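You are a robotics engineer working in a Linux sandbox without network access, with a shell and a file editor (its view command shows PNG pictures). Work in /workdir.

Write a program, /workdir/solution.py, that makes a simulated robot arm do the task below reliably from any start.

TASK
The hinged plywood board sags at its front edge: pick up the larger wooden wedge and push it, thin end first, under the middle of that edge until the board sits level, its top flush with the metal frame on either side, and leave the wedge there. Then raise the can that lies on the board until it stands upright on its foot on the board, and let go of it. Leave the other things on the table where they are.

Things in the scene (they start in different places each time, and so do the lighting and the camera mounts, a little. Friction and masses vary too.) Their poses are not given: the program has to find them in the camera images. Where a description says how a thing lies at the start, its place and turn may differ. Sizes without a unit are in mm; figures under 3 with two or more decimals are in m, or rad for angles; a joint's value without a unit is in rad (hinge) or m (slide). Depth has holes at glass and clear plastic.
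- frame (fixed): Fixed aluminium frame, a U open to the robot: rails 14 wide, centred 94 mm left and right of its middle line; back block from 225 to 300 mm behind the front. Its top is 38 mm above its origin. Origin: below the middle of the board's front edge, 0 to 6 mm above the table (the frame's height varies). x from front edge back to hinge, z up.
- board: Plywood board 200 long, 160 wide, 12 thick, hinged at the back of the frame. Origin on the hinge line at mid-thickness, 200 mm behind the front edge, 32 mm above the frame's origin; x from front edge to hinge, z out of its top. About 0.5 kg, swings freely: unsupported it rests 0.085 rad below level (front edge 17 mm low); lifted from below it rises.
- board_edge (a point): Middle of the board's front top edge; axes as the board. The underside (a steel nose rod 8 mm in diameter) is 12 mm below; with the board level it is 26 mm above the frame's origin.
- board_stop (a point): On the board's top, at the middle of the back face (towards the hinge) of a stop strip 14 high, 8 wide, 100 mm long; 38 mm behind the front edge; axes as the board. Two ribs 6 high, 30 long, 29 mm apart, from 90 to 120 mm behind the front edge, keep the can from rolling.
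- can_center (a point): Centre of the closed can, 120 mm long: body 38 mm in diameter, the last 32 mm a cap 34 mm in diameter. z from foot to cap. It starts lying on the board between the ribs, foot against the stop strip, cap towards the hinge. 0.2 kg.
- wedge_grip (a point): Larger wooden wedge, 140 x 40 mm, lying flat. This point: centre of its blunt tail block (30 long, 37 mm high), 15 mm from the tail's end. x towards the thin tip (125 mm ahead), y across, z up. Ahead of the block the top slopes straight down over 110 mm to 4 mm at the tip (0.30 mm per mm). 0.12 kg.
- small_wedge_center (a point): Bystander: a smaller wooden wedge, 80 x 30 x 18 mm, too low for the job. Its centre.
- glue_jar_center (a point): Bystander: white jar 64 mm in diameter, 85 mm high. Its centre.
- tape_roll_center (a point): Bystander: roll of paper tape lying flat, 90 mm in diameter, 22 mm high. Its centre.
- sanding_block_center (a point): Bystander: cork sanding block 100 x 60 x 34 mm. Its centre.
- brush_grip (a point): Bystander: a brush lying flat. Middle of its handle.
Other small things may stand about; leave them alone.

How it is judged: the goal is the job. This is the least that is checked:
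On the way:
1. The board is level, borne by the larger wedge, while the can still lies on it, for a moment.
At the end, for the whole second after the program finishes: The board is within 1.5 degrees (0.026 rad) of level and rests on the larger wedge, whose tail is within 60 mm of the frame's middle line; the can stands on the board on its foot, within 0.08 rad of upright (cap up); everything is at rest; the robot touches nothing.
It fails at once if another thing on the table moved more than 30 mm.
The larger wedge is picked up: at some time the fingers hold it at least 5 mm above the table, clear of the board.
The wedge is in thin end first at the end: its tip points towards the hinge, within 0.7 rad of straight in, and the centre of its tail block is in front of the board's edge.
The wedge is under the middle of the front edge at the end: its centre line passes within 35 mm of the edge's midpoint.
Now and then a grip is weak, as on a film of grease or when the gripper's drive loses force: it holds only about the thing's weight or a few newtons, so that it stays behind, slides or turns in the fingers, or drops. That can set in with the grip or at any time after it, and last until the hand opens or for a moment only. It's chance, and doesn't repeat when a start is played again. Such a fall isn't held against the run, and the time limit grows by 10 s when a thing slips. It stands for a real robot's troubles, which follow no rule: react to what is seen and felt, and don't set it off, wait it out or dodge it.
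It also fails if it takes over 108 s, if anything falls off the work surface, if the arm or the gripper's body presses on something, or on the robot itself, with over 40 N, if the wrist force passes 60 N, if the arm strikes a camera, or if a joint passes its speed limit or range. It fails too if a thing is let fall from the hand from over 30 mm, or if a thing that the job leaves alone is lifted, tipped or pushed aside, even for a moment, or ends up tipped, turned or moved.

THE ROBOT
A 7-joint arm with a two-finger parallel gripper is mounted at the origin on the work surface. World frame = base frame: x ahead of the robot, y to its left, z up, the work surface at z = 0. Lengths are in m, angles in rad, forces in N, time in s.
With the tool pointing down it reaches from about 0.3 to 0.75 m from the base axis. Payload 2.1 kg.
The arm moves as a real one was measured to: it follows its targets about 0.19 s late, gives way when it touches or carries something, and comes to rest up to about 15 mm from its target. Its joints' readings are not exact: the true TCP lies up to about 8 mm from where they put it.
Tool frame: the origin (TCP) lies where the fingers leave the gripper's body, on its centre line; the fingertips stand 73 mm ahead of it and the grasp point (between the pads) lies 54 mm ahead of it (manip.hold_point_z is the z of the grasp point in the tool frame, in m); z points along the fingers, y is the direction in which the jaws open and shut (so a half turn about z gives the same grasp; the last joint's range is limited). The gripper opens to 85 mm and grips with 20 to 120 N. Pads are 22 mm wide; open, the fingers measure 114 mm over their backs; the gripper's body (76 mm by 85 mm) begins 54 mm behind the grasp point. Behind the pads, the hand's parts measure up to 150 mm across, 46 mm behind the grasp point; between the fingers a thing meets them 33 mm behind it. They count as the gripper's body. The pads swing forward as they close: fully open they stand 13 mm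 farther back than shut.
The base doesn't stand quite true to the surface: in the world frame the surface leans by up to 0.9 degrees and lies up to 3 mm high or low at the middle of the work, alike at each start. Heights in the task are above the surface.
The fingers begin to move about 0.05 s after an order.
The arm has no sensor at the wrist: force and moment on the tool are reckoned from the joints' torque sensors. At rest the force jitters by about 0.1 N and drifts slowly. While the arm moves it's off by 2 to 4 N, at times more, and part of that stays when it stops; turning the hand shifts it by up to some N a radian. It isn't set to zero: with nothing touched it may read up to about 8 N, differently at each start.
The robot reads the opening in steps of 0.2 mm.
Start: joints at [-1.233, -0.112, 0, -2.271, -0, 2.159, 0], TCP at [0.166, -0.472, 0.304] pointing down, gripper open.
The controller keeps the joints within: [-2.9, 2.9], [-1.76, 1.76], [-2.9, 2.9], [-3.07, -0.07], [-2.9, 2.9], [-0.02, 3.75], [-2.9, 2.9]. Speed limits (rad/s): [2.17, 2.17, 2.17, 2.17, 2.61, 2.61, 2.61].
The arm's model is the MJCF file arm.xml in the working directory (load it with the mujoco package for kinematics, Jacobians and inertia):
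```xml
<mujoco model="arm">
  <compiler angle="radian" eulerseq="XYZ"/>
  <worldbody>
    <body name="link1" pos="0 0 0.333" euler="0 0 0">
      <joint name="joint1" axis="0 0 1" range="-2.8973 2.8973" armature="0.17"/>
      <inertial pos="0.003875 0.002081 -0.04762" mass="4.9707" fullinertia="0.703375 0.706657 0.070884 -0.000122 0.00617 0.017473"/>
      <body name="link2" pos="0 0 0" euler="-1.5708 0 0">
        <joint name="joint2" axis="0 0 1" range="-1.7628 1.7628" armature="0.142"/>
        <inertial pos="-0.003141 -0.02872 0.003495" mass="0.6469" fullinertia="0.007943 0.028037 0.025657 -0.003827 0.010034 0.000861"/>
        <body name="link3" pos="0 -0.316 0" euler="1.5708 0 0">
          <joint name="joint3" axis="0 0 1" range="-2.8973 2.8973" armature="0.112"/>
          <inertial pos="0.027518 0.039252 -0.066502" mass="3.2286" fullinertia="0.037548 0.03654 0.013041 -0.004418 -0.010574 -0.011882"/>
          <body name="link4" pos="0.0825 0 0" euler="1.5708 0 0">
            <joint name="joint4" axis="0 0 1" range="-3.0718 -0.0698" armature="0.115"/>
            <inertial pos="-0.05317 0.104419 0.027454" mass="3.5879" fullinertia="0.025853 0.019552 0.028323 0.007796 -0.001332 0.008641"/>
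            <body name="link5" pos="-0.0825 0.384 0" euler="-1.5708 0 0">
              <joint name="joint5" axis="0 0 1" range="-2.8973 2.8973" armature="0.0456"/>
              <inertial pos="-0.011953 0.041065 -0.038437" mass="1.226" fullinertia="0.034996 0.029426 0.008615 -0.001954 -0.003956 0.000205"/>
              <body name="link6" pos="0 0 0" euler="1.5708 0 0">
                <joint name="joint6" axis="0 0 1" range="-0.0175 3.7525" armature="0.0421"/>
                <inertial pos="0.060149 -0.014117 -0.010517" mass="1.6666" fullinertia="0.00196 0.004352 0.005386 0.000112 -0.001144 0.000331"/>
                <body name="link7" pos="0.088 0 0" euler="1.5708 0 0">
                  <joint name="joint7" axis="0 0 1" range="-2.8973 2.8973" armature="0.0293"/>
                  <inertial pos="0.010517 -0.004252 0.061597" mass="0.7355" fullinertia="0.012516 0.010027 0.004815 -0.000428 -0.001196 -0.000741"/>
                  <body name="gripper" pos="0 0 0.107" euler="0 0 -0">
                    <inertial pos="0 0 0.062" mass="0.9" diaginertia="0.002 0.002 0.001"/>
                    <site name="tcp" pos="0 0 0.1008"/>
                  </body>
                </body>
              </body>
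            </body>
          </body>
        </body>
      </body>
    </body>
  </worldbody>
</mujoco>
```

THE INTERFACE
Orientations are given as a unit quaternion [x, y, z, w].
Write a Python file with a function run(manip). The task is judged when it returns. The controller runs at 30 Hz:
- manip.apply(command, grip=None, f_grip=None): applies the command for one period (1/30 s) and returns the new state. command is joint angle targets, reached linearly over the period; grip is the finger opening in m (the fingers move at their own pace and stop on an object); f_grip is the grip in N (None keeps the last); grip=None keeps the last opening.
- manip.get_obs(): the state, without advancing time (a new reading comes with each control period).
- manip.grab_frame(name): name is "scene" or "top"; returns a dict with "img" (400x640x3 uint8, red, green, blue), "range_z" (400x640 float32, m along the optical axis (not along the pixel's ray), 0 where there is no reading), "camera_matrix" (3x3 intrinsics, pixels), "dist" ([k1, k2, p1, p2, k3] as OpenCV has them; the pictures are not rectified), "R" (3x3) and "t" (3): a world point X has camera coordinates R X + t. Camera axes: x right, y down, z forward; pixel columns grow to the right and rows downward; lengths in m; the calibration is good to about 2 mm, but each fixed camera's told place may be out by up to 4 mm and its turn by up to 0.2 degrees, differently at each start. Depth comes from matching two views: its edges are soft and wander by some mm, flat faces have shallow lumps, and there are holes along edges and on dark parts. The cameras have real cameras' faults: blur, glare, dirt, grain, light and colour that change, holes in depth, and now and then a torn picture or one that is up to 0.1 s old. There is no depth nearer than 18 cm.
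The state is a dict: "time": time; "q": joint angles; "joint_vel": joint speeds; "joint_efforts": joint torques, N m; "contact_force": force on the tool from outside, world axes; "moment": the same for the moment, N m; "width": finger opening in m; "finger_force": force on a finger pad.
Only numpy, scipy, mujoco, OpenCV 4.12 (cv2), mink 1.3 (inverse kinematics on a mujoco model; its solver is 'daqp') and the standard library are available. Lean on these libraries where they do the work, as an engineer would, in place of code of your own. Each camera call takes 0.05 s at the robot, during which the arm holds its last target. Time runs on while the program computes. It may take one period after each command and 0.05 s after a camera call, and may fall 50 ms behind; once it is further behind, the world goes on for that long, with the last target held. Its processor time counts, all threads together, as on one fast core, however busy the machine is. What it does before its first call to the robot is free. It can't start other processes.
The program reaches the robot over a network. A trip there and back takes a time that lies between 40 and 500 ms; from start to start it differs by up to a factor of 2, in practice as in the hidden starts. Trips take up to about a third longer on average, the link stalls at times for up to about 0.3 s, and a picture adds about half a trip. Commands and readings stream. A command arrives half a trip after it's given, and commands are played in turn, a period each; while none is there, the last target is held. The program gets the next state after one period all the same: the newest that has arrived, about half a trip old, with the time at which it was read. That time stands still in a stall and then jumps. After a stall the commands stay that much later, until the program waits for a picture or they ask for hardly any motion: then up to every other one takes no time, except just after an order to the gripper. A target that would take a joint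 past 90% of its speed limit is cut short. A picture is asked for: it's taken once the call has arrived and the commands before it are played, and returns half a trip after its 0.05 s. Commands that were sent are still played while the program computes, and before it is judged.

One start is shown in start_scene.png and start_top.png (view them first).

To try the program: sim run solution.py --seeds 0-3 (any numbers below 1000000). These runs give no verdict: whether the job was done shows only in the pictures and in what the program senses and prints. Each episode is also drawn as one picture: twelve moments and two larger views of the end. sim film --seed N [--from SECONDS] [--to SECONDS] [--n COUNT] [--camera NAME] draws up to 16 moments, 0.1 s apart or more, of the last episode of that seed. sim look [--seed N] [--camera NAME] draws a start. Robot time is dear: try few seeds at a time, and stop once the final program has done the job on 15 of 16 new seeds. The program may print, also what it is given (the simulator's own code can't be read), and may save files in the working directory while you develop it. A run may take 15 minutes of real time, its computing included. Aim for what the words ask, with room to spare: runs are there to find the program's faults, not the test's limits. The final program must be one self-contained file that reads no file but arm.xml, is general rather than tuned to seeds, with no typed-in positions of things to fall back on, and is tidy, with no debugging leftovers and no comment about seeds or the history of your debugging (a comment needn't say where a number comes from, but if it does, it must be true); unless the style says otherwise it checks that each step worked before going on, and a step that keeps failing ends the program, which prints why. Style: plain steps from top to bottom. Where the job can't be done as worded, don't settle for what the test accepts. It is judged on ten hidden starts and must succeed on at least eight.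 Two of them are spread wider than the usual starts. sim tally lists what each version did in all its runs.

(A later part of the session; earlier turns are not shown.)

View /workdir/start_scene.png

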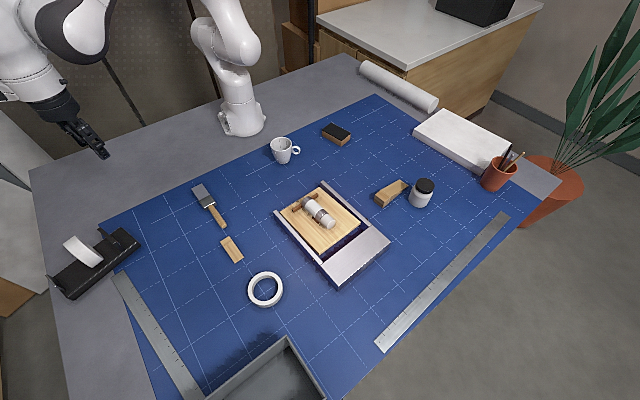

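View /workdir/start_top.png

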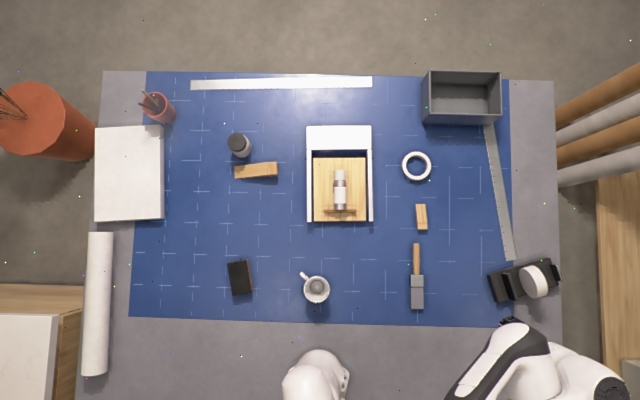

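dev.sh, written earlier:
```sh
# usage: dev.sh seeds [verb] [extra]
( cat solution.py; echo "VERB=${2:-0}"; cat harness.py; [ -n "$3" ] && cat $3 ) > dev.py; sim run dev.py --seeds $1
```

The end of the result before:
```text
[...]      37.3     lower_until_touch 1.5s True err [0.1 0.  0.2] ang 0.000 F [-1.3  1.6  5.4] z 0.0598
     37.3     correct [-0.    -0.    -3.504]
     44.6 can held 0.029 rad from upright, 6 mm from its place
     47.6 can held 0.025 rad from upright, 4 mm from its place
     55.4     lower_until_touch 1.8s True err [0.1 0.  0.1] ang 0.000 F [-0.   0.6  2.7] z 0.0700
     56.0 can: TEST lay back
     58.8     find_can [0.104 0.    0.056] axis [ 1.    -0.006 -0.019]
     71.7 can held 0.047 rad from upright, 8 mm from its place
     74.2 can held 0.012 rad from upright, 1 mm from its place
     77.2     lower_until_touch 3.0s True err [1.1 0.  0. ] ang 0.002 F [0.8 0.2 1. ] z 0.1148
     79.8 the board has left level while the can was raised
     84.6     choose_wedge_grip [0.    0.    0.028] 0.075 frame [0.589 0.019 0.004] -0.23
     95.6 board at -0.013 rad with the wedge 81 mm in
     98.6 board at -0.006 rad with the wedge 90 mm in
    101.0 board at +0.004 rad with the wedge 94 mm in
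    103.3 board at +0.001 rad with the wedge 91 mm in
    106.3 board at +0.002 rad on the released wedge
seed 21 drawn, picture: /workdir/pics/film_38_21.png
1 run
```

```bash
cd /workdir; python -m pyflakes solution.py 2>/dev/null; md5sum solution.py; sim run solution.py --seeds 1000-1007 | tee f1.txt
```

```text
0ef6b35fd73e3e8a025bf27a49cbd5a7  solution.py
seed 1000: ran (57.28 s, 1.44 s of it while the program computed)
  peaks (forces smoothed over 0.04 s; joint_speed as a share of its limit): {'wrist_N': 8.95, 'joint_speed': 0.59}
  printed:
    board at -0.016 rad with the wedge 75 mm in
    board at +0.001 rad with the wedge 86 mm in
    board at +0.001 rad on the released wedge
    can held 0.021 rad from upright, 5 mm from its place
    done: the can stands, the board is at +0.001 rad
seed 1001: ran (63.51 s, 0.74 s of it while the program computed)
  peaks (forces smoothed over 0.04 s; joint_speed as a share of its limit): {'wrist_N': 10.43, 'joint_speed': 0.59}
  printed:
    board at -0.009 rad with the wedge 69 mm in
    board at +0.000 rad with the wedge 75 mm in
    board at +0.001 rad on the released wedge
    can held 0.021 rad from upright, 9 mm from its place
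    can held 0.030 rad from upright, 2 mm from its place
    done: the can stands, the board is at +0.000 rad
seed 1002: ran (58.38 s, 0.63 s of it while the program computed)
  peaks (forces smoothed over 0.04 s; joint_speed as a share of its limit): {'wrist_N': 10.68, 'joint_speed': 0.59}
  printed:
    board at -0.016 rad with the wedge 81 mm in
    board at -0.000 rad with the wedge 92 mm in
    board at -0.003 rad on the released wedge
    can held 0.018 rad from upright, 7 mm from its place
    can held 0.018 rad from upright, 0 mm from its place
    done: the can stands, the board is at +0.002 rad
seed 1003: ran (58.79 s, 0.67 s of it while the program computed)
  peaks (forces smoothed over 0.04 s; joint_speed as a share of its limit): {'wrist_N': 9.31, 'joint_speed': 0.6}
  printed:
    board at -0.010 rad with the wedge 76 mm in
    board at -0.001 rad with the wedge 82 mm in
    board at -0.002 rad on the released wedge
    can held 0.029 rad from upright, 2 mm from its place
    done: the can stands, the board is at -0.000 rad
seed 1004: ran (56.83 s, 0.97 s of it while the program computed)
  peaks (forces smoothed over 0.04 s; joint_speed as a share of its limit): {'wrist_N': 11.72, 'joint_speed': 0.61}
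  printed:
    board at -0.013 rad with the wedge 69 mm in
    board at -0.000 rad with the wedge 78 mm in
    board at +0.001 rad on the released wedge
    can held 0.032 rad from upright, 3 mm from its place
    done: the can stands, the board is at +0.001 rad
seed 1005: ran (63.69 s, 0.91 s of it while the program computed)
  peaks (forces smoothed over 0.04 s; joint_speed as a share of its limit): {'wrist_N': 10.12, 'joint_speed': 0.6}
  printed:
    board at -0.018 rad with the wedge 71 mm in
    board at +0.001 rad with the wedge 83 mm in
    board at +0.003 rad on the released wedge
    can held 0.052 rad from upright, 9 mm from its place
    can held 0.031 rad from upright, 2 mm from its place
    done: the can stands, the board is at +0.001 rad
seed 1006: ran (64.33 s, 1.29 s of it while the program computed)
  peaks (forces smoothed over 0.04 s; joint_speed as a share of its limit): {'wrist_N': 9.61, 'joint_speed': 0.6}
  printed:
    board at -0.010 rad with the wedge 72 mm in
    board at +0.001 rad with the wedge 79 mm in
    board at +0.001 rad on the released wedge
    can held 0.032 rad from upright, 5 mm from its place
    done: the can stands, the board is at +0.001 rad
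seed 1007: ran (58.75 s, 0.63 s of it while the program computed)
  peaks (forces smoothed over 0.04 s; joint_speed as a share of its limit): {'wrist_N': 9.09, 'joint_speed': 0.59}
  printed:
    board at -0.014 rad with the wedge 77 mm in
    board at +0.001 rad with the wedge 86 mm in
    board at -0.000 rad on the released wedge
    can held 0.050 rad from upright, 6 mm from its place
    can held 0.029 rad from upright, 2 mm from its place
    done: the can stands, the board is at -0.002 rad
seed 1000 drawn, picture: /workdir/pics/film_46_1000.png
seed 1001 drawn, picture: /workdir/pics/film_46_1001.png
seed 1002 drawn, picture: /workdir/pics/film_46_1002.png
seed 1003 drawn, picture: /workdir/pics/film_46_1003.png
seed 1004 drawn, picture: /workdir/pics/film_46_1004.png
seed 1005 drawn, picture: /workdir/pics/film_46_1005.png
seed 1006 drawn, picture: /workdir/pics/film_46_1006.png
seed 1007 drawn, picture: /workdir/pics/film_46_1007.png
8 run
```

```bash
cd /workdir; cat > mont.py <<'E'
import sys,glob,cv2,numpy as np,subprocess,os
rows=[]
for s in range(int(sys.argv[1]),int(sys.argv[2])+1):
    im=cv2.imread(max(glob.glob('pics/film_*_%d.png'%s),key=os.path.getmtime))
    a=im[:225,:300];b=im[450:675,900:]
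    d=np.clip(cv2.absdiff(a,b).astype(int)*3,0,255).astype('u1')
    d=cv2.resize(d[45:205,60:280],(440,320),interpolation=cv2.INTER_CUBIC)
    big=im[675:];top=big[70:390,60:560];sc=big[90:410,700:1160]
    r=np.hstack([d,top,sc]);cv2.putText(r,str(s),(5,20),0,.7,(0,255,255),2);rows.append(r)
for k in range(0,len(rows),4): cv2.imwrite('m%d.png'%(k//4),np.vstack(rows[k:k+4]))
E
python mont.py 1000 1007
```

View /workdir/m0.png

View /workdir/m1.png

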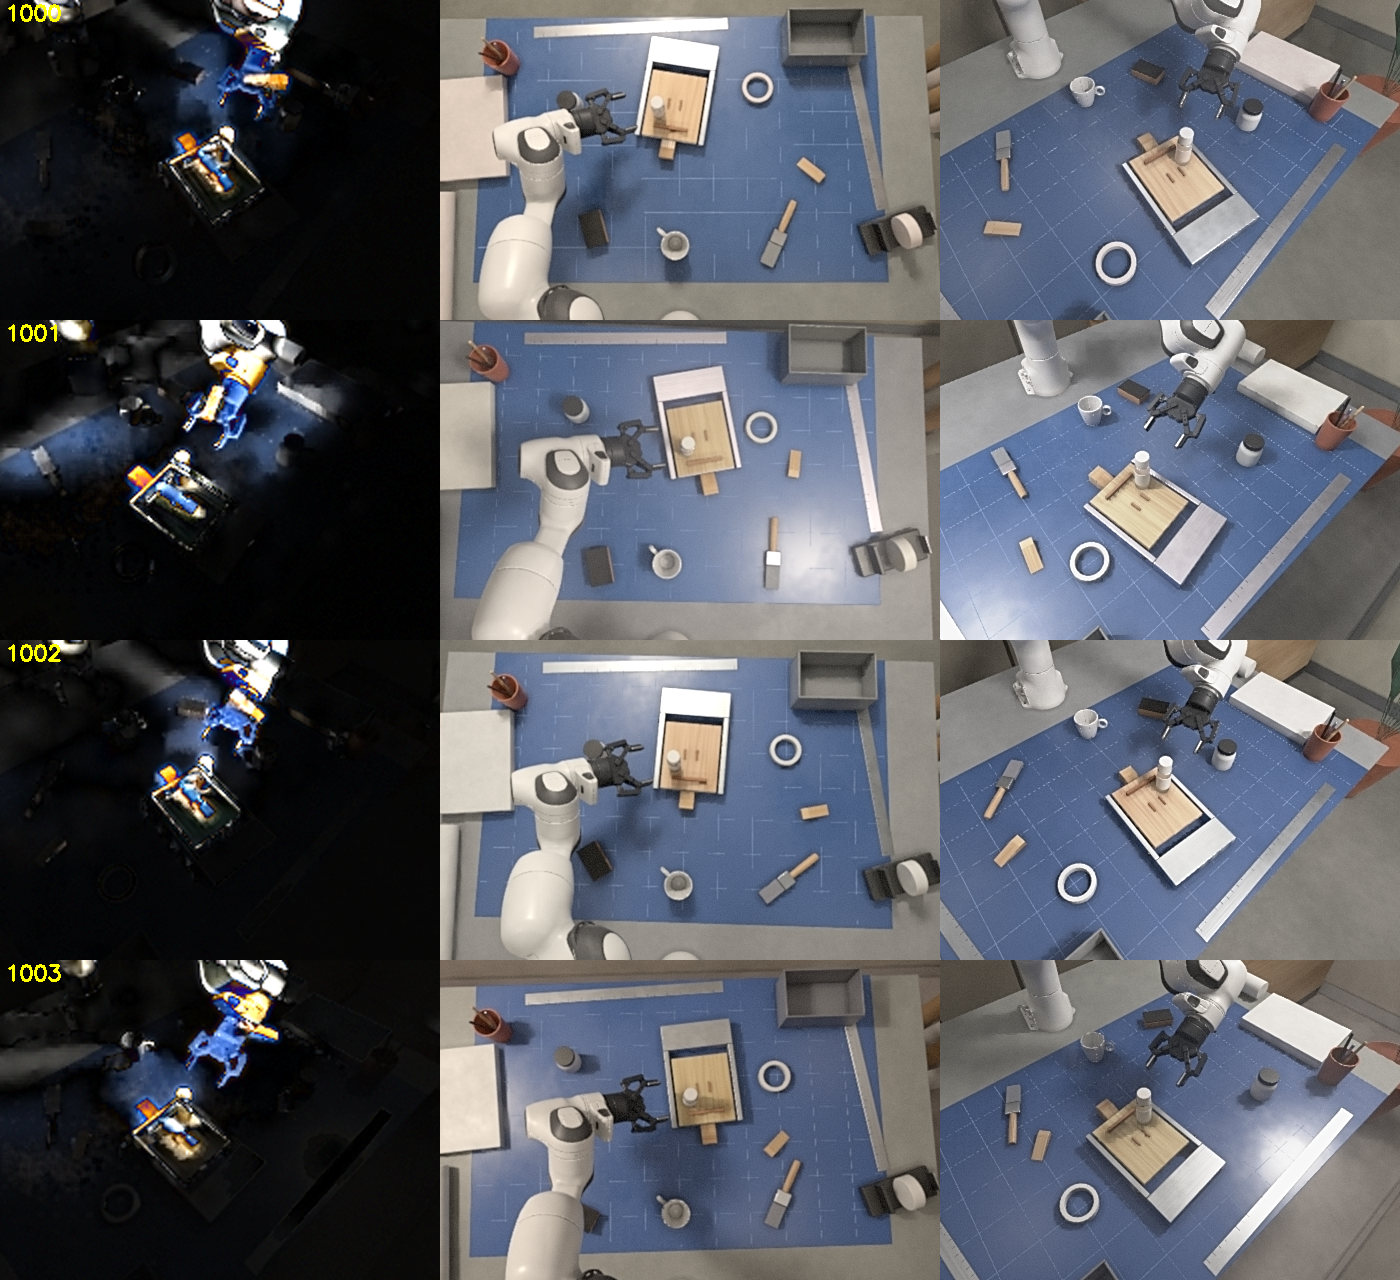

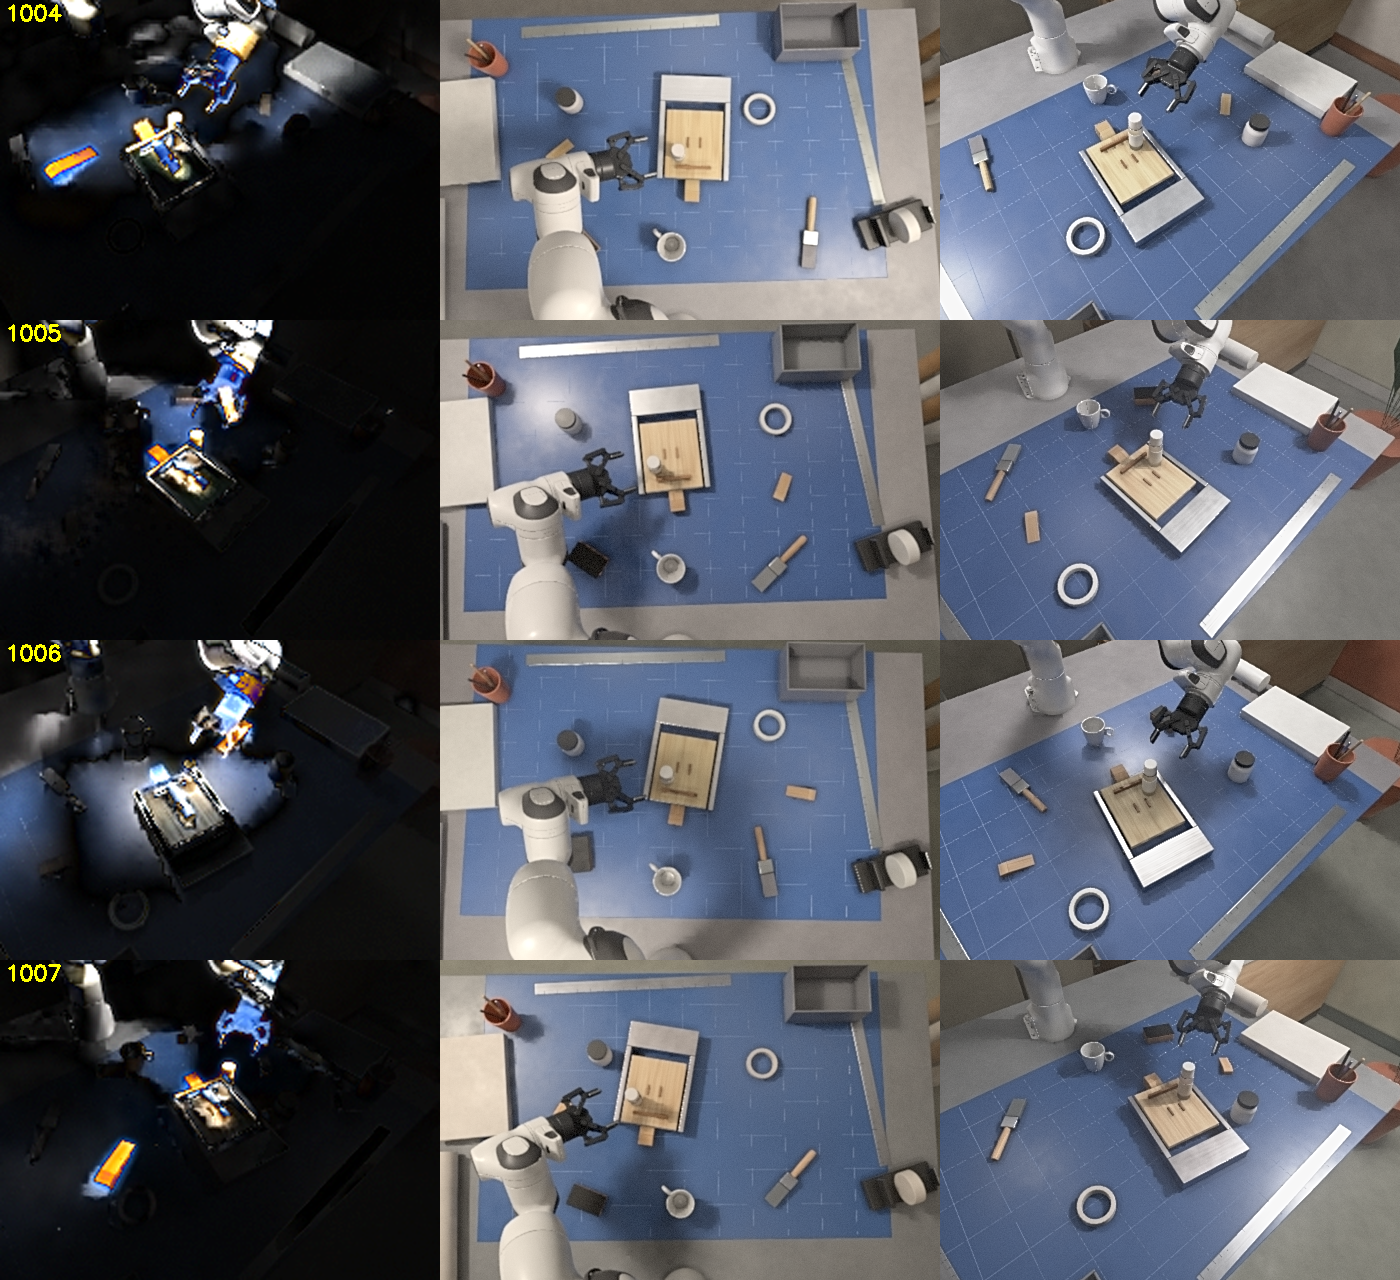

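```bash
cd /workdir; python - <<'E'
import re,ast
s=open('solution.py').read();t=ast.parse(s)
names=[n.name for n in ast.walk(t) if isinstance(n,(ast.FunctionDef,ast.ClassDef))]+re.findall(r'\b[A-Z_]{3,}\b',s)+[a.asname or a.name for n in ast.walk(t) if isinstance(n,(ast.Import,ast.ImportFrom)) for a in n.names]
print({n for n in names if len(re.findall(r'\b'+n+r'\b',s))<2});print(re.findall(r'(?i)seed|debug|open\(',s),len(s.splitlines()))
E
sed -n 1,50p solution.py; sim run solution.py --seeds 1008-1015 | tee f2.txt | grep -v drawn; python mont.py 1008 1015
```

View /workdir/m0.png

View /workdir/m1.png

```text
{'MORPH_OPEN', 'INTER_LINEAR', 'run', 'TM_SQDIFF', 'ZYX'}
[] 1254
"""Level a sagging board with a wedge, then stand the can up on it.

Things are found by fitting their known shapes to the depth pictures. All poses are 4x4
matrices in the table frame: the world frame, tipped so that the table is the plane z = 0.
A hand pose is the pose of the grasp point, with the axes of the tool.
"""
from collections import deque
from itertools import product

import cv2
import mink
import mujoco
import numpy as np
from numpy.linalg import inv, norm
from scipy.optimize import least_squares
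from scipy.spatial import ConvexHull, cKDTree
from scipy.spatial.transform import Rotation, Slerp

DT = 1 / 30
TRIES = 4                                # per step
WORK_CENTRE = np.array([0.5, 0.0, 0.0])  # middle of the arm's reach
UP = np.array([0.0, 0.0, 1.0])

FRAME_TOP = 0.038
BOARD_LENGTH = 0.200
SAG = -0.085                             # pitch of the unsupported board
LEVEL_ENOUGH = 0.010
WEDGE_WIDTH, WEDGE_TIP, WEDGE_SLOPE = 0.040, 0.125, 0.30
CAN_RADIUS, CAN_HALF = 0.019, 0.060
CAN_SPOT = (0.072, 0.045)                # in the frame: free board behind the strip, beside the ribs

GRIP_FORCE = 60.0
FORCE_LIMIT = 30.0
WEDGE_GRIP_HEIGHT = 0.028
WEDGE_GRIP_LEAN = 0.2                    # towards the tip: leaves room behind the hand
CARRY_HEIGHT = 0.025
REGRIP_OPENING = 0.056
CAN_GRIP = 0.006                         # above the can's centre, so that it hangs foot down
CAN_OPENING = 0.070
CAN_LIFT = 0.020                         # clears the ribs and the stop strip
WRIST_RADIUS = 0.075
NEAREST_WRIST = 0.34                     # from the base axis, before the elbow is folded up
MARGIN = 0.022                           # wanted between the robot and other things


class StepFailed(Exception):
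    """A step did not work; the message says why."""


# ---------------------------------------------------------------- poses and shapes
seed 1008: ran (58.55 s, 0.99 s of it while the program computed)
  peaks (forces smoothed over 0.04 s; joint_speed as a share of its limit): {'wrist_N': 17.25, 'joint_speed': 0.64}
  printed:
    board at -0.001 rad with the wedge 70 mm in
    board at -0.001 rad on the released wedge
    can held 0.036 rad from upright, 3 mm from its place
    done: the can stands, the board is at -0.003 rad
seed 1009: ran (61.56 s, 1.39 s of it while the program computed)
  peaks (forces smoothed over 0.04 s; joint_speed as a share of its limit): {'wrist_N': 9.3, 'joint_speed': 0.62}
  printed:
    board at -0.026 rad with the wedge 67 mm in
    board at +0.003 rad with the wedge 85 mm in
    board at +0.003 rad on the released wedge
    can held 0.039 rad from upright, 8 mm from its place
    can held 0.007 rad from upright, 1 mm from its place
    done: the can stands, the board is at +0.004 rad
seed 1010: ran (53.28 s, 0.78 s of it while the program computed)
  peaks (forces smoothed over 0.04 s; joint_speed as a share of its limit): {'wrist_N': 9.22, 'joint_speed': 0.63}
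  printed:
    board at -0.018 rad with the wedge 84 mm in
    board at +0.001 rad with the wedge 96 mm in
    board at -0.001 rad on the released wedge
    can held 0.039 rad from upright, 8 mm from its place
    can held 0.017 rad from upright, 2 mm from its place
    done: the can stands, the board is at +0.001 rad
seed 1011: ran (67.91 s, 0.88 s of it while the program computed)
  peaks (forces smoothed over 0.04 s; joint_speed as a share of its limit): {'wrist_N': 8.64, 'joint_speed': 0.62}
  printed:
    board at -0.016 rad with the wedge 68 mm in
    board at -0.001 rad with the wedge 79 mm in
    board at -0.001 rad on the released wedge
    can: the thing slipped out of the fingers
    can held 0.047 rad from upright, 6 mm from its place
    done: the can stands, the board is at -0.000 rad
seed 1012: ran (60.34 s, 1.16 s of it while the program computed)
  peaks (forces smoothed over 0.04 s; joint_speed as a share of its limit): {'wrist_N': 11.4, 'joint_speed': 0.59}
  printed:
    board at -0.016 rad with the wedge 70 mm in
    board at +0.001 rad with the wedge 81 mm in
    board at -0.003 rad on the released wedge
    can held 0.046 rad from upright, 6 mm from its place
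    can held 0.017 rad from upright, 1 mm from its place
    done: the can stands, the board is at -0.002 rad
seed 1013: ran (51.68 s, 0.74 s of it while the program computed)
  peaks (forces smoothed over 0.04 s; joint_speed as a share of its limit): {'wrist_N': 8.38, 'joint_speed': 0.58}
  printed:
    board at -0.018 rad with the wedge 79 mm in
    board at +0.002 rad with the wedge 91 mm in
    board at -0.000 rad on the released wedge
    can held 0.072 rad from upright, 12 mm from its place
    can held 0.040 rad from upright, 4 mm from its place
    done: the can stands, the board is at -0.001 rad
seed 1014: ran (56.94 s, 0.78 s of it while the program computed)
  peaks (forces smoothed over 0.04 s; joint_speed as a share of its limit): {'wrist_N': 8.82, 'joint_speed': 0.59}
  printed:
    board at -0.019 rad with the wedge 83 mm in
    board at -0.001 rad with the wedge 96 mm in
    board at +0.002 rad on the released wedge
    can held 0.046 rad from upright, 8 mm from its place
    can held 0.031 rad from upright, 3 mm from its place
    done: the can stands, the board is at +0.000 rad
seed 1015: ran (58.43 s, 0.62 s of it while the program computed)
  peaks (forces smoothed over 0.04 s; joint_speed as a share of its limit): {'wrist_N': 9.57, 'joint_speed': 0.57}
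  printed:
    board at -0.013 rad with the wedge 78 mm in
    board at +0.002 rad with the wedge 87 mm in
    board at +0.002 rad on the released wedge
    can held 0.043 rad from upright, 5 mm from its place
    done: the can stands, the board is at -0.002 rad
8 run
```

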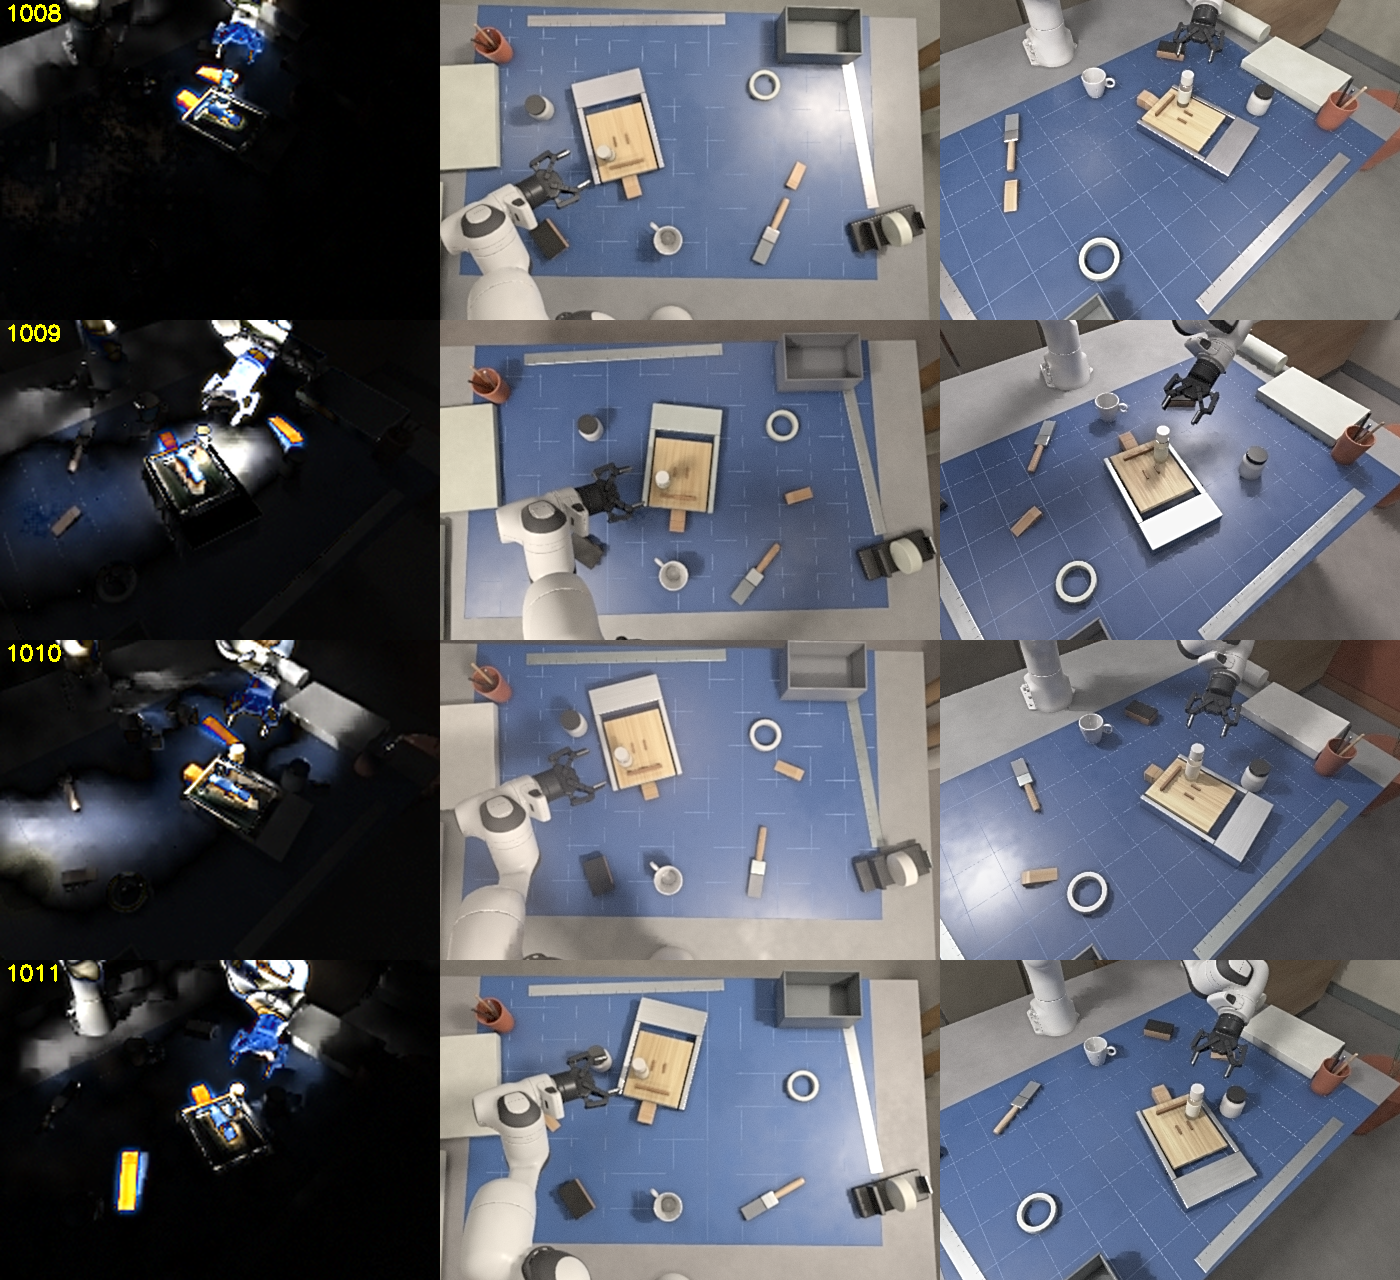

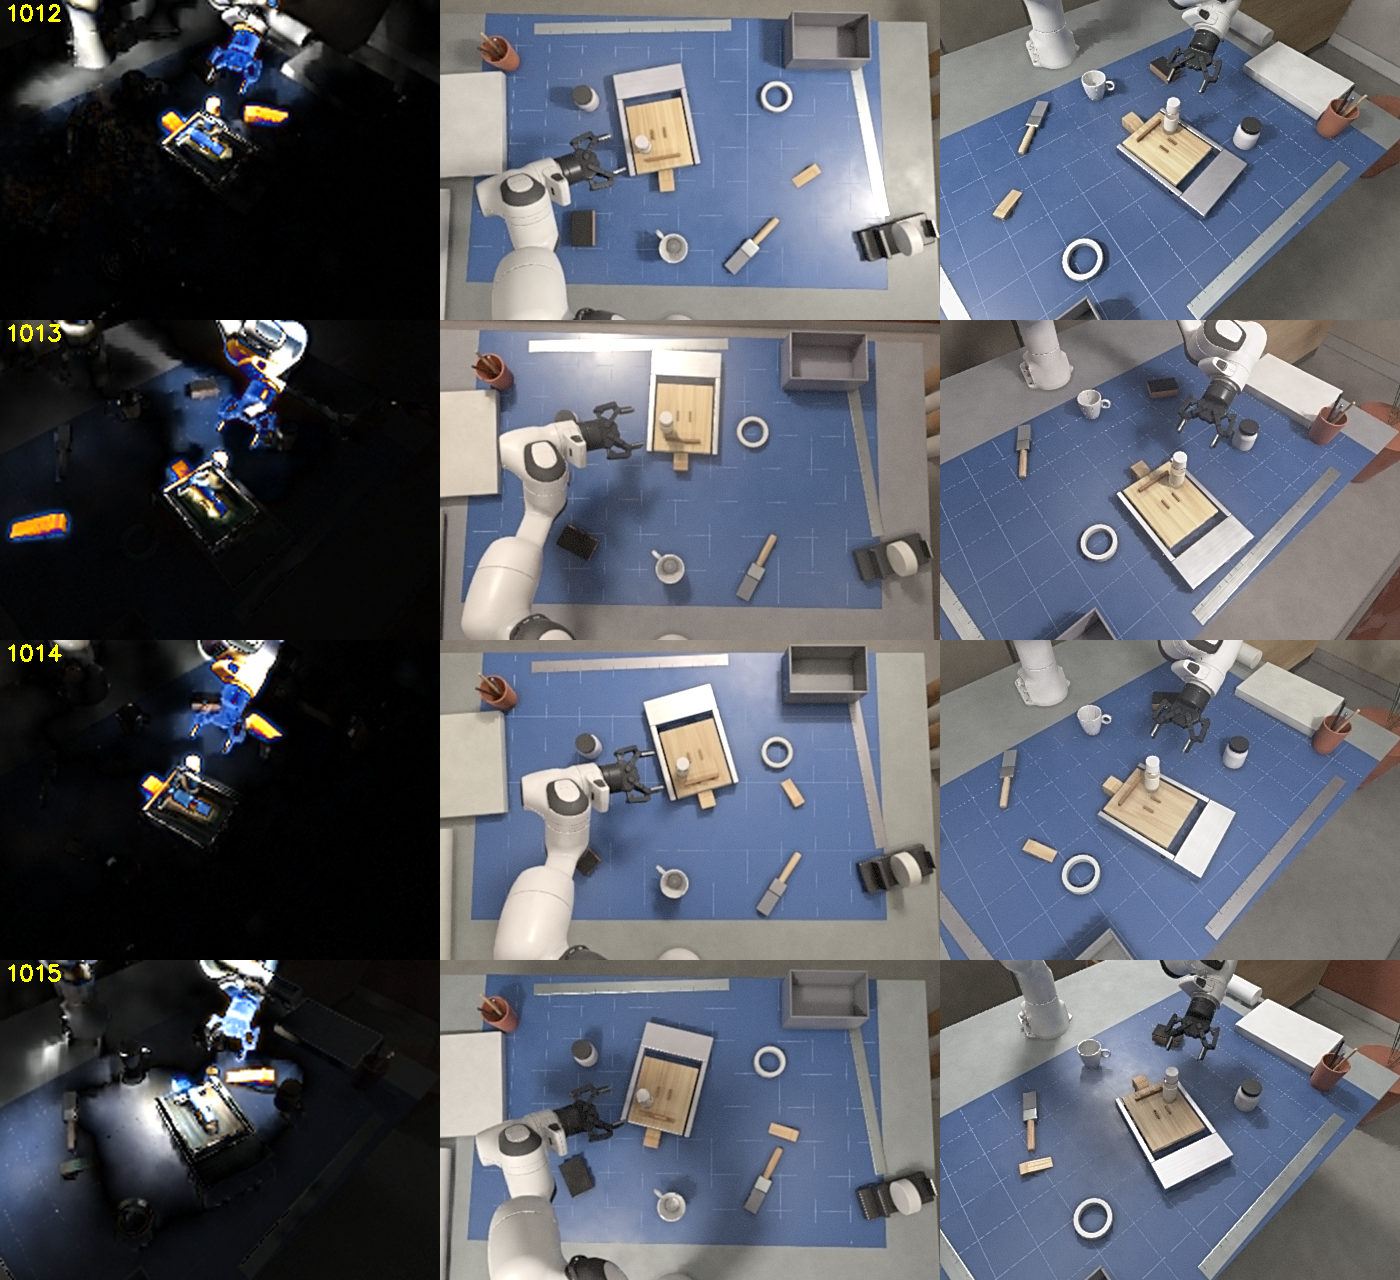

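```bash
cd /workdir; sim tally; md5sum solution.py; sim film --seed 1008 --from 8 --to 30 --n 16 --camera scene; mkdir -p dev; mv dev*.py dev.sh slip*.* x?.py t?.py o*.txt f?.txt an*.py id*.py lg.py off.py per.py rec.py viz.py harness.py ed.py mont.py [DST].png m?.png data dev/ ; rm -rf __pycache__; ls
```

```text
versions 1-15: 27 runs
version 16, dev_13.py: 1 runs, on seeds 13; peak wrist force 9 N, highest fall 11 mm, largest shift of a thing to be left alone 0 mm
version 17, dev_15.py: 1 runs, on seeds 15; peak wrist force 8 N, highest fall 15 mm, largest shift of a thing to be left alone 0 mm
version 18, dev_16.py: 1 runs, on seeds 16; peak wrist force 10 N, highest fall 0 mm, largest shift of a thing to be left alone 0 mm
version 19, dev_14.py: 1 runs, on seeds 14; peak wrist force 8 N, highest fall 19 mm, largest shift of a thing to be left alone 1 mm
version 20, dev_17.py: 1 runs, on seeds 17; peak wrist force 8 N, highest fall 8 mm, largest shift of a thing to be left alone 0 mm
version 21, dev_18.py: 1 runs, on seeds 18; peak wrist force 10 N, highest fall 8 mm, largest shift of a thing to be left alone 0 mm
version 22, dev_19.py: 1 runs, on seeds 19; peak wrist force 10 N, highest fall 0 mm, largest shift of a thing to be left alone 0 mm
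version 23, dev_b.py: 1 runs, on seeds 21; peak wrist force 9 N, highest fall 0 mm, largest shift of a thing to be left alone 0 mm
version 24, dev_a.py: 1 runs, on seeds 20; peak wrist force 15 N, highest fall 1 mm, largest shift of a thing to be left alone 0 mm
version 25, dev_a.py: 1 runs, on seeds 20; peak wrist force 9 N, highest fall 8 mm, largest shift of a thing to be left alone 0 mm
version 26, dev_b.py: 1 runs, on seeds 21; peak wrist force 9 N, highest fall 0 mm, largest shift of a thing to be left alone 0 mm
version 27, solution.py as it stands: 16 runs, on seeds 1000-1015; peak wrist force 17 N, highest fall 0 mm, largest shift of a thing to be left alone 0 mm
0ef6b35fd73e3e8a025bf27a49cbd5a7  solution.py
picture: /workdir/pics/part_5_1008.png
arm.xml
dev
pics
solution.py
start_scene.png
start_top.png
```

View /workdir/pics/part_5_1008.png

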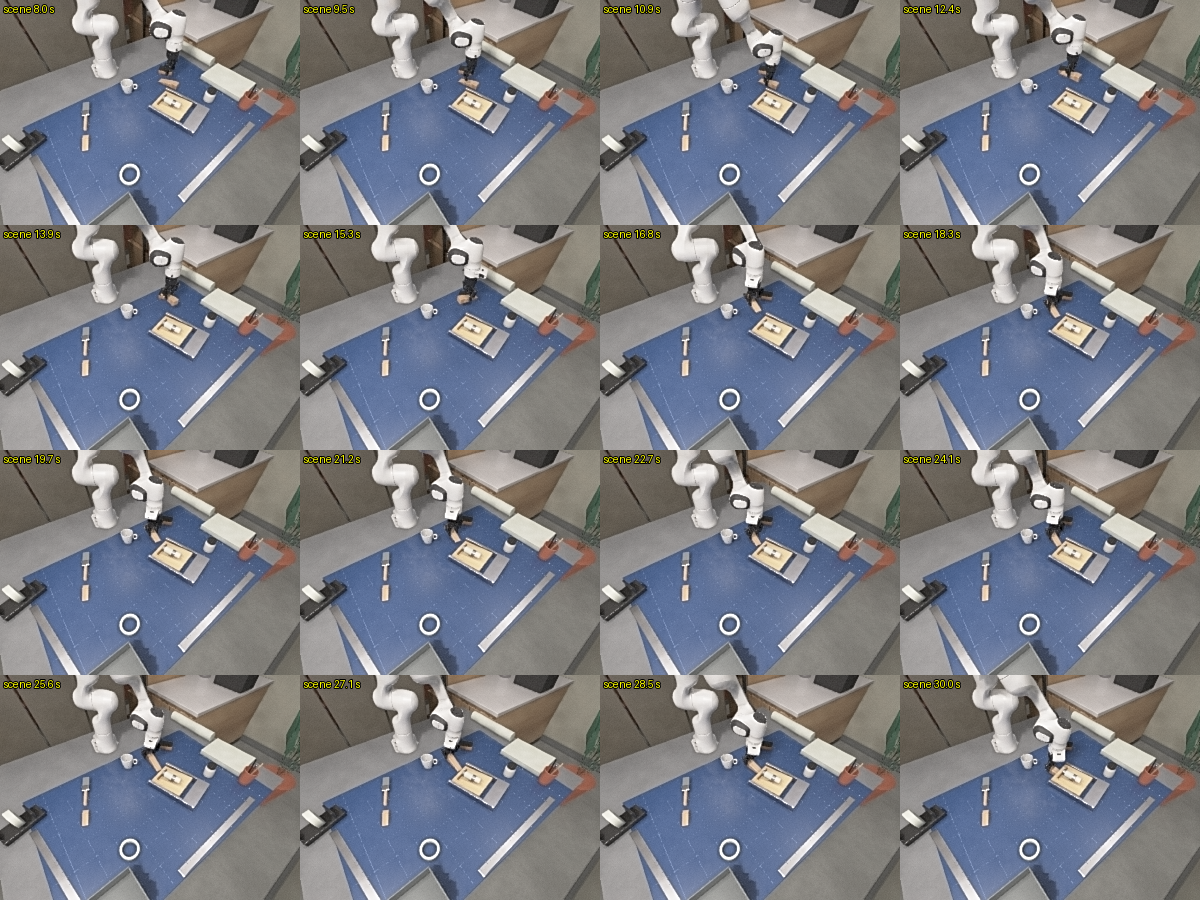

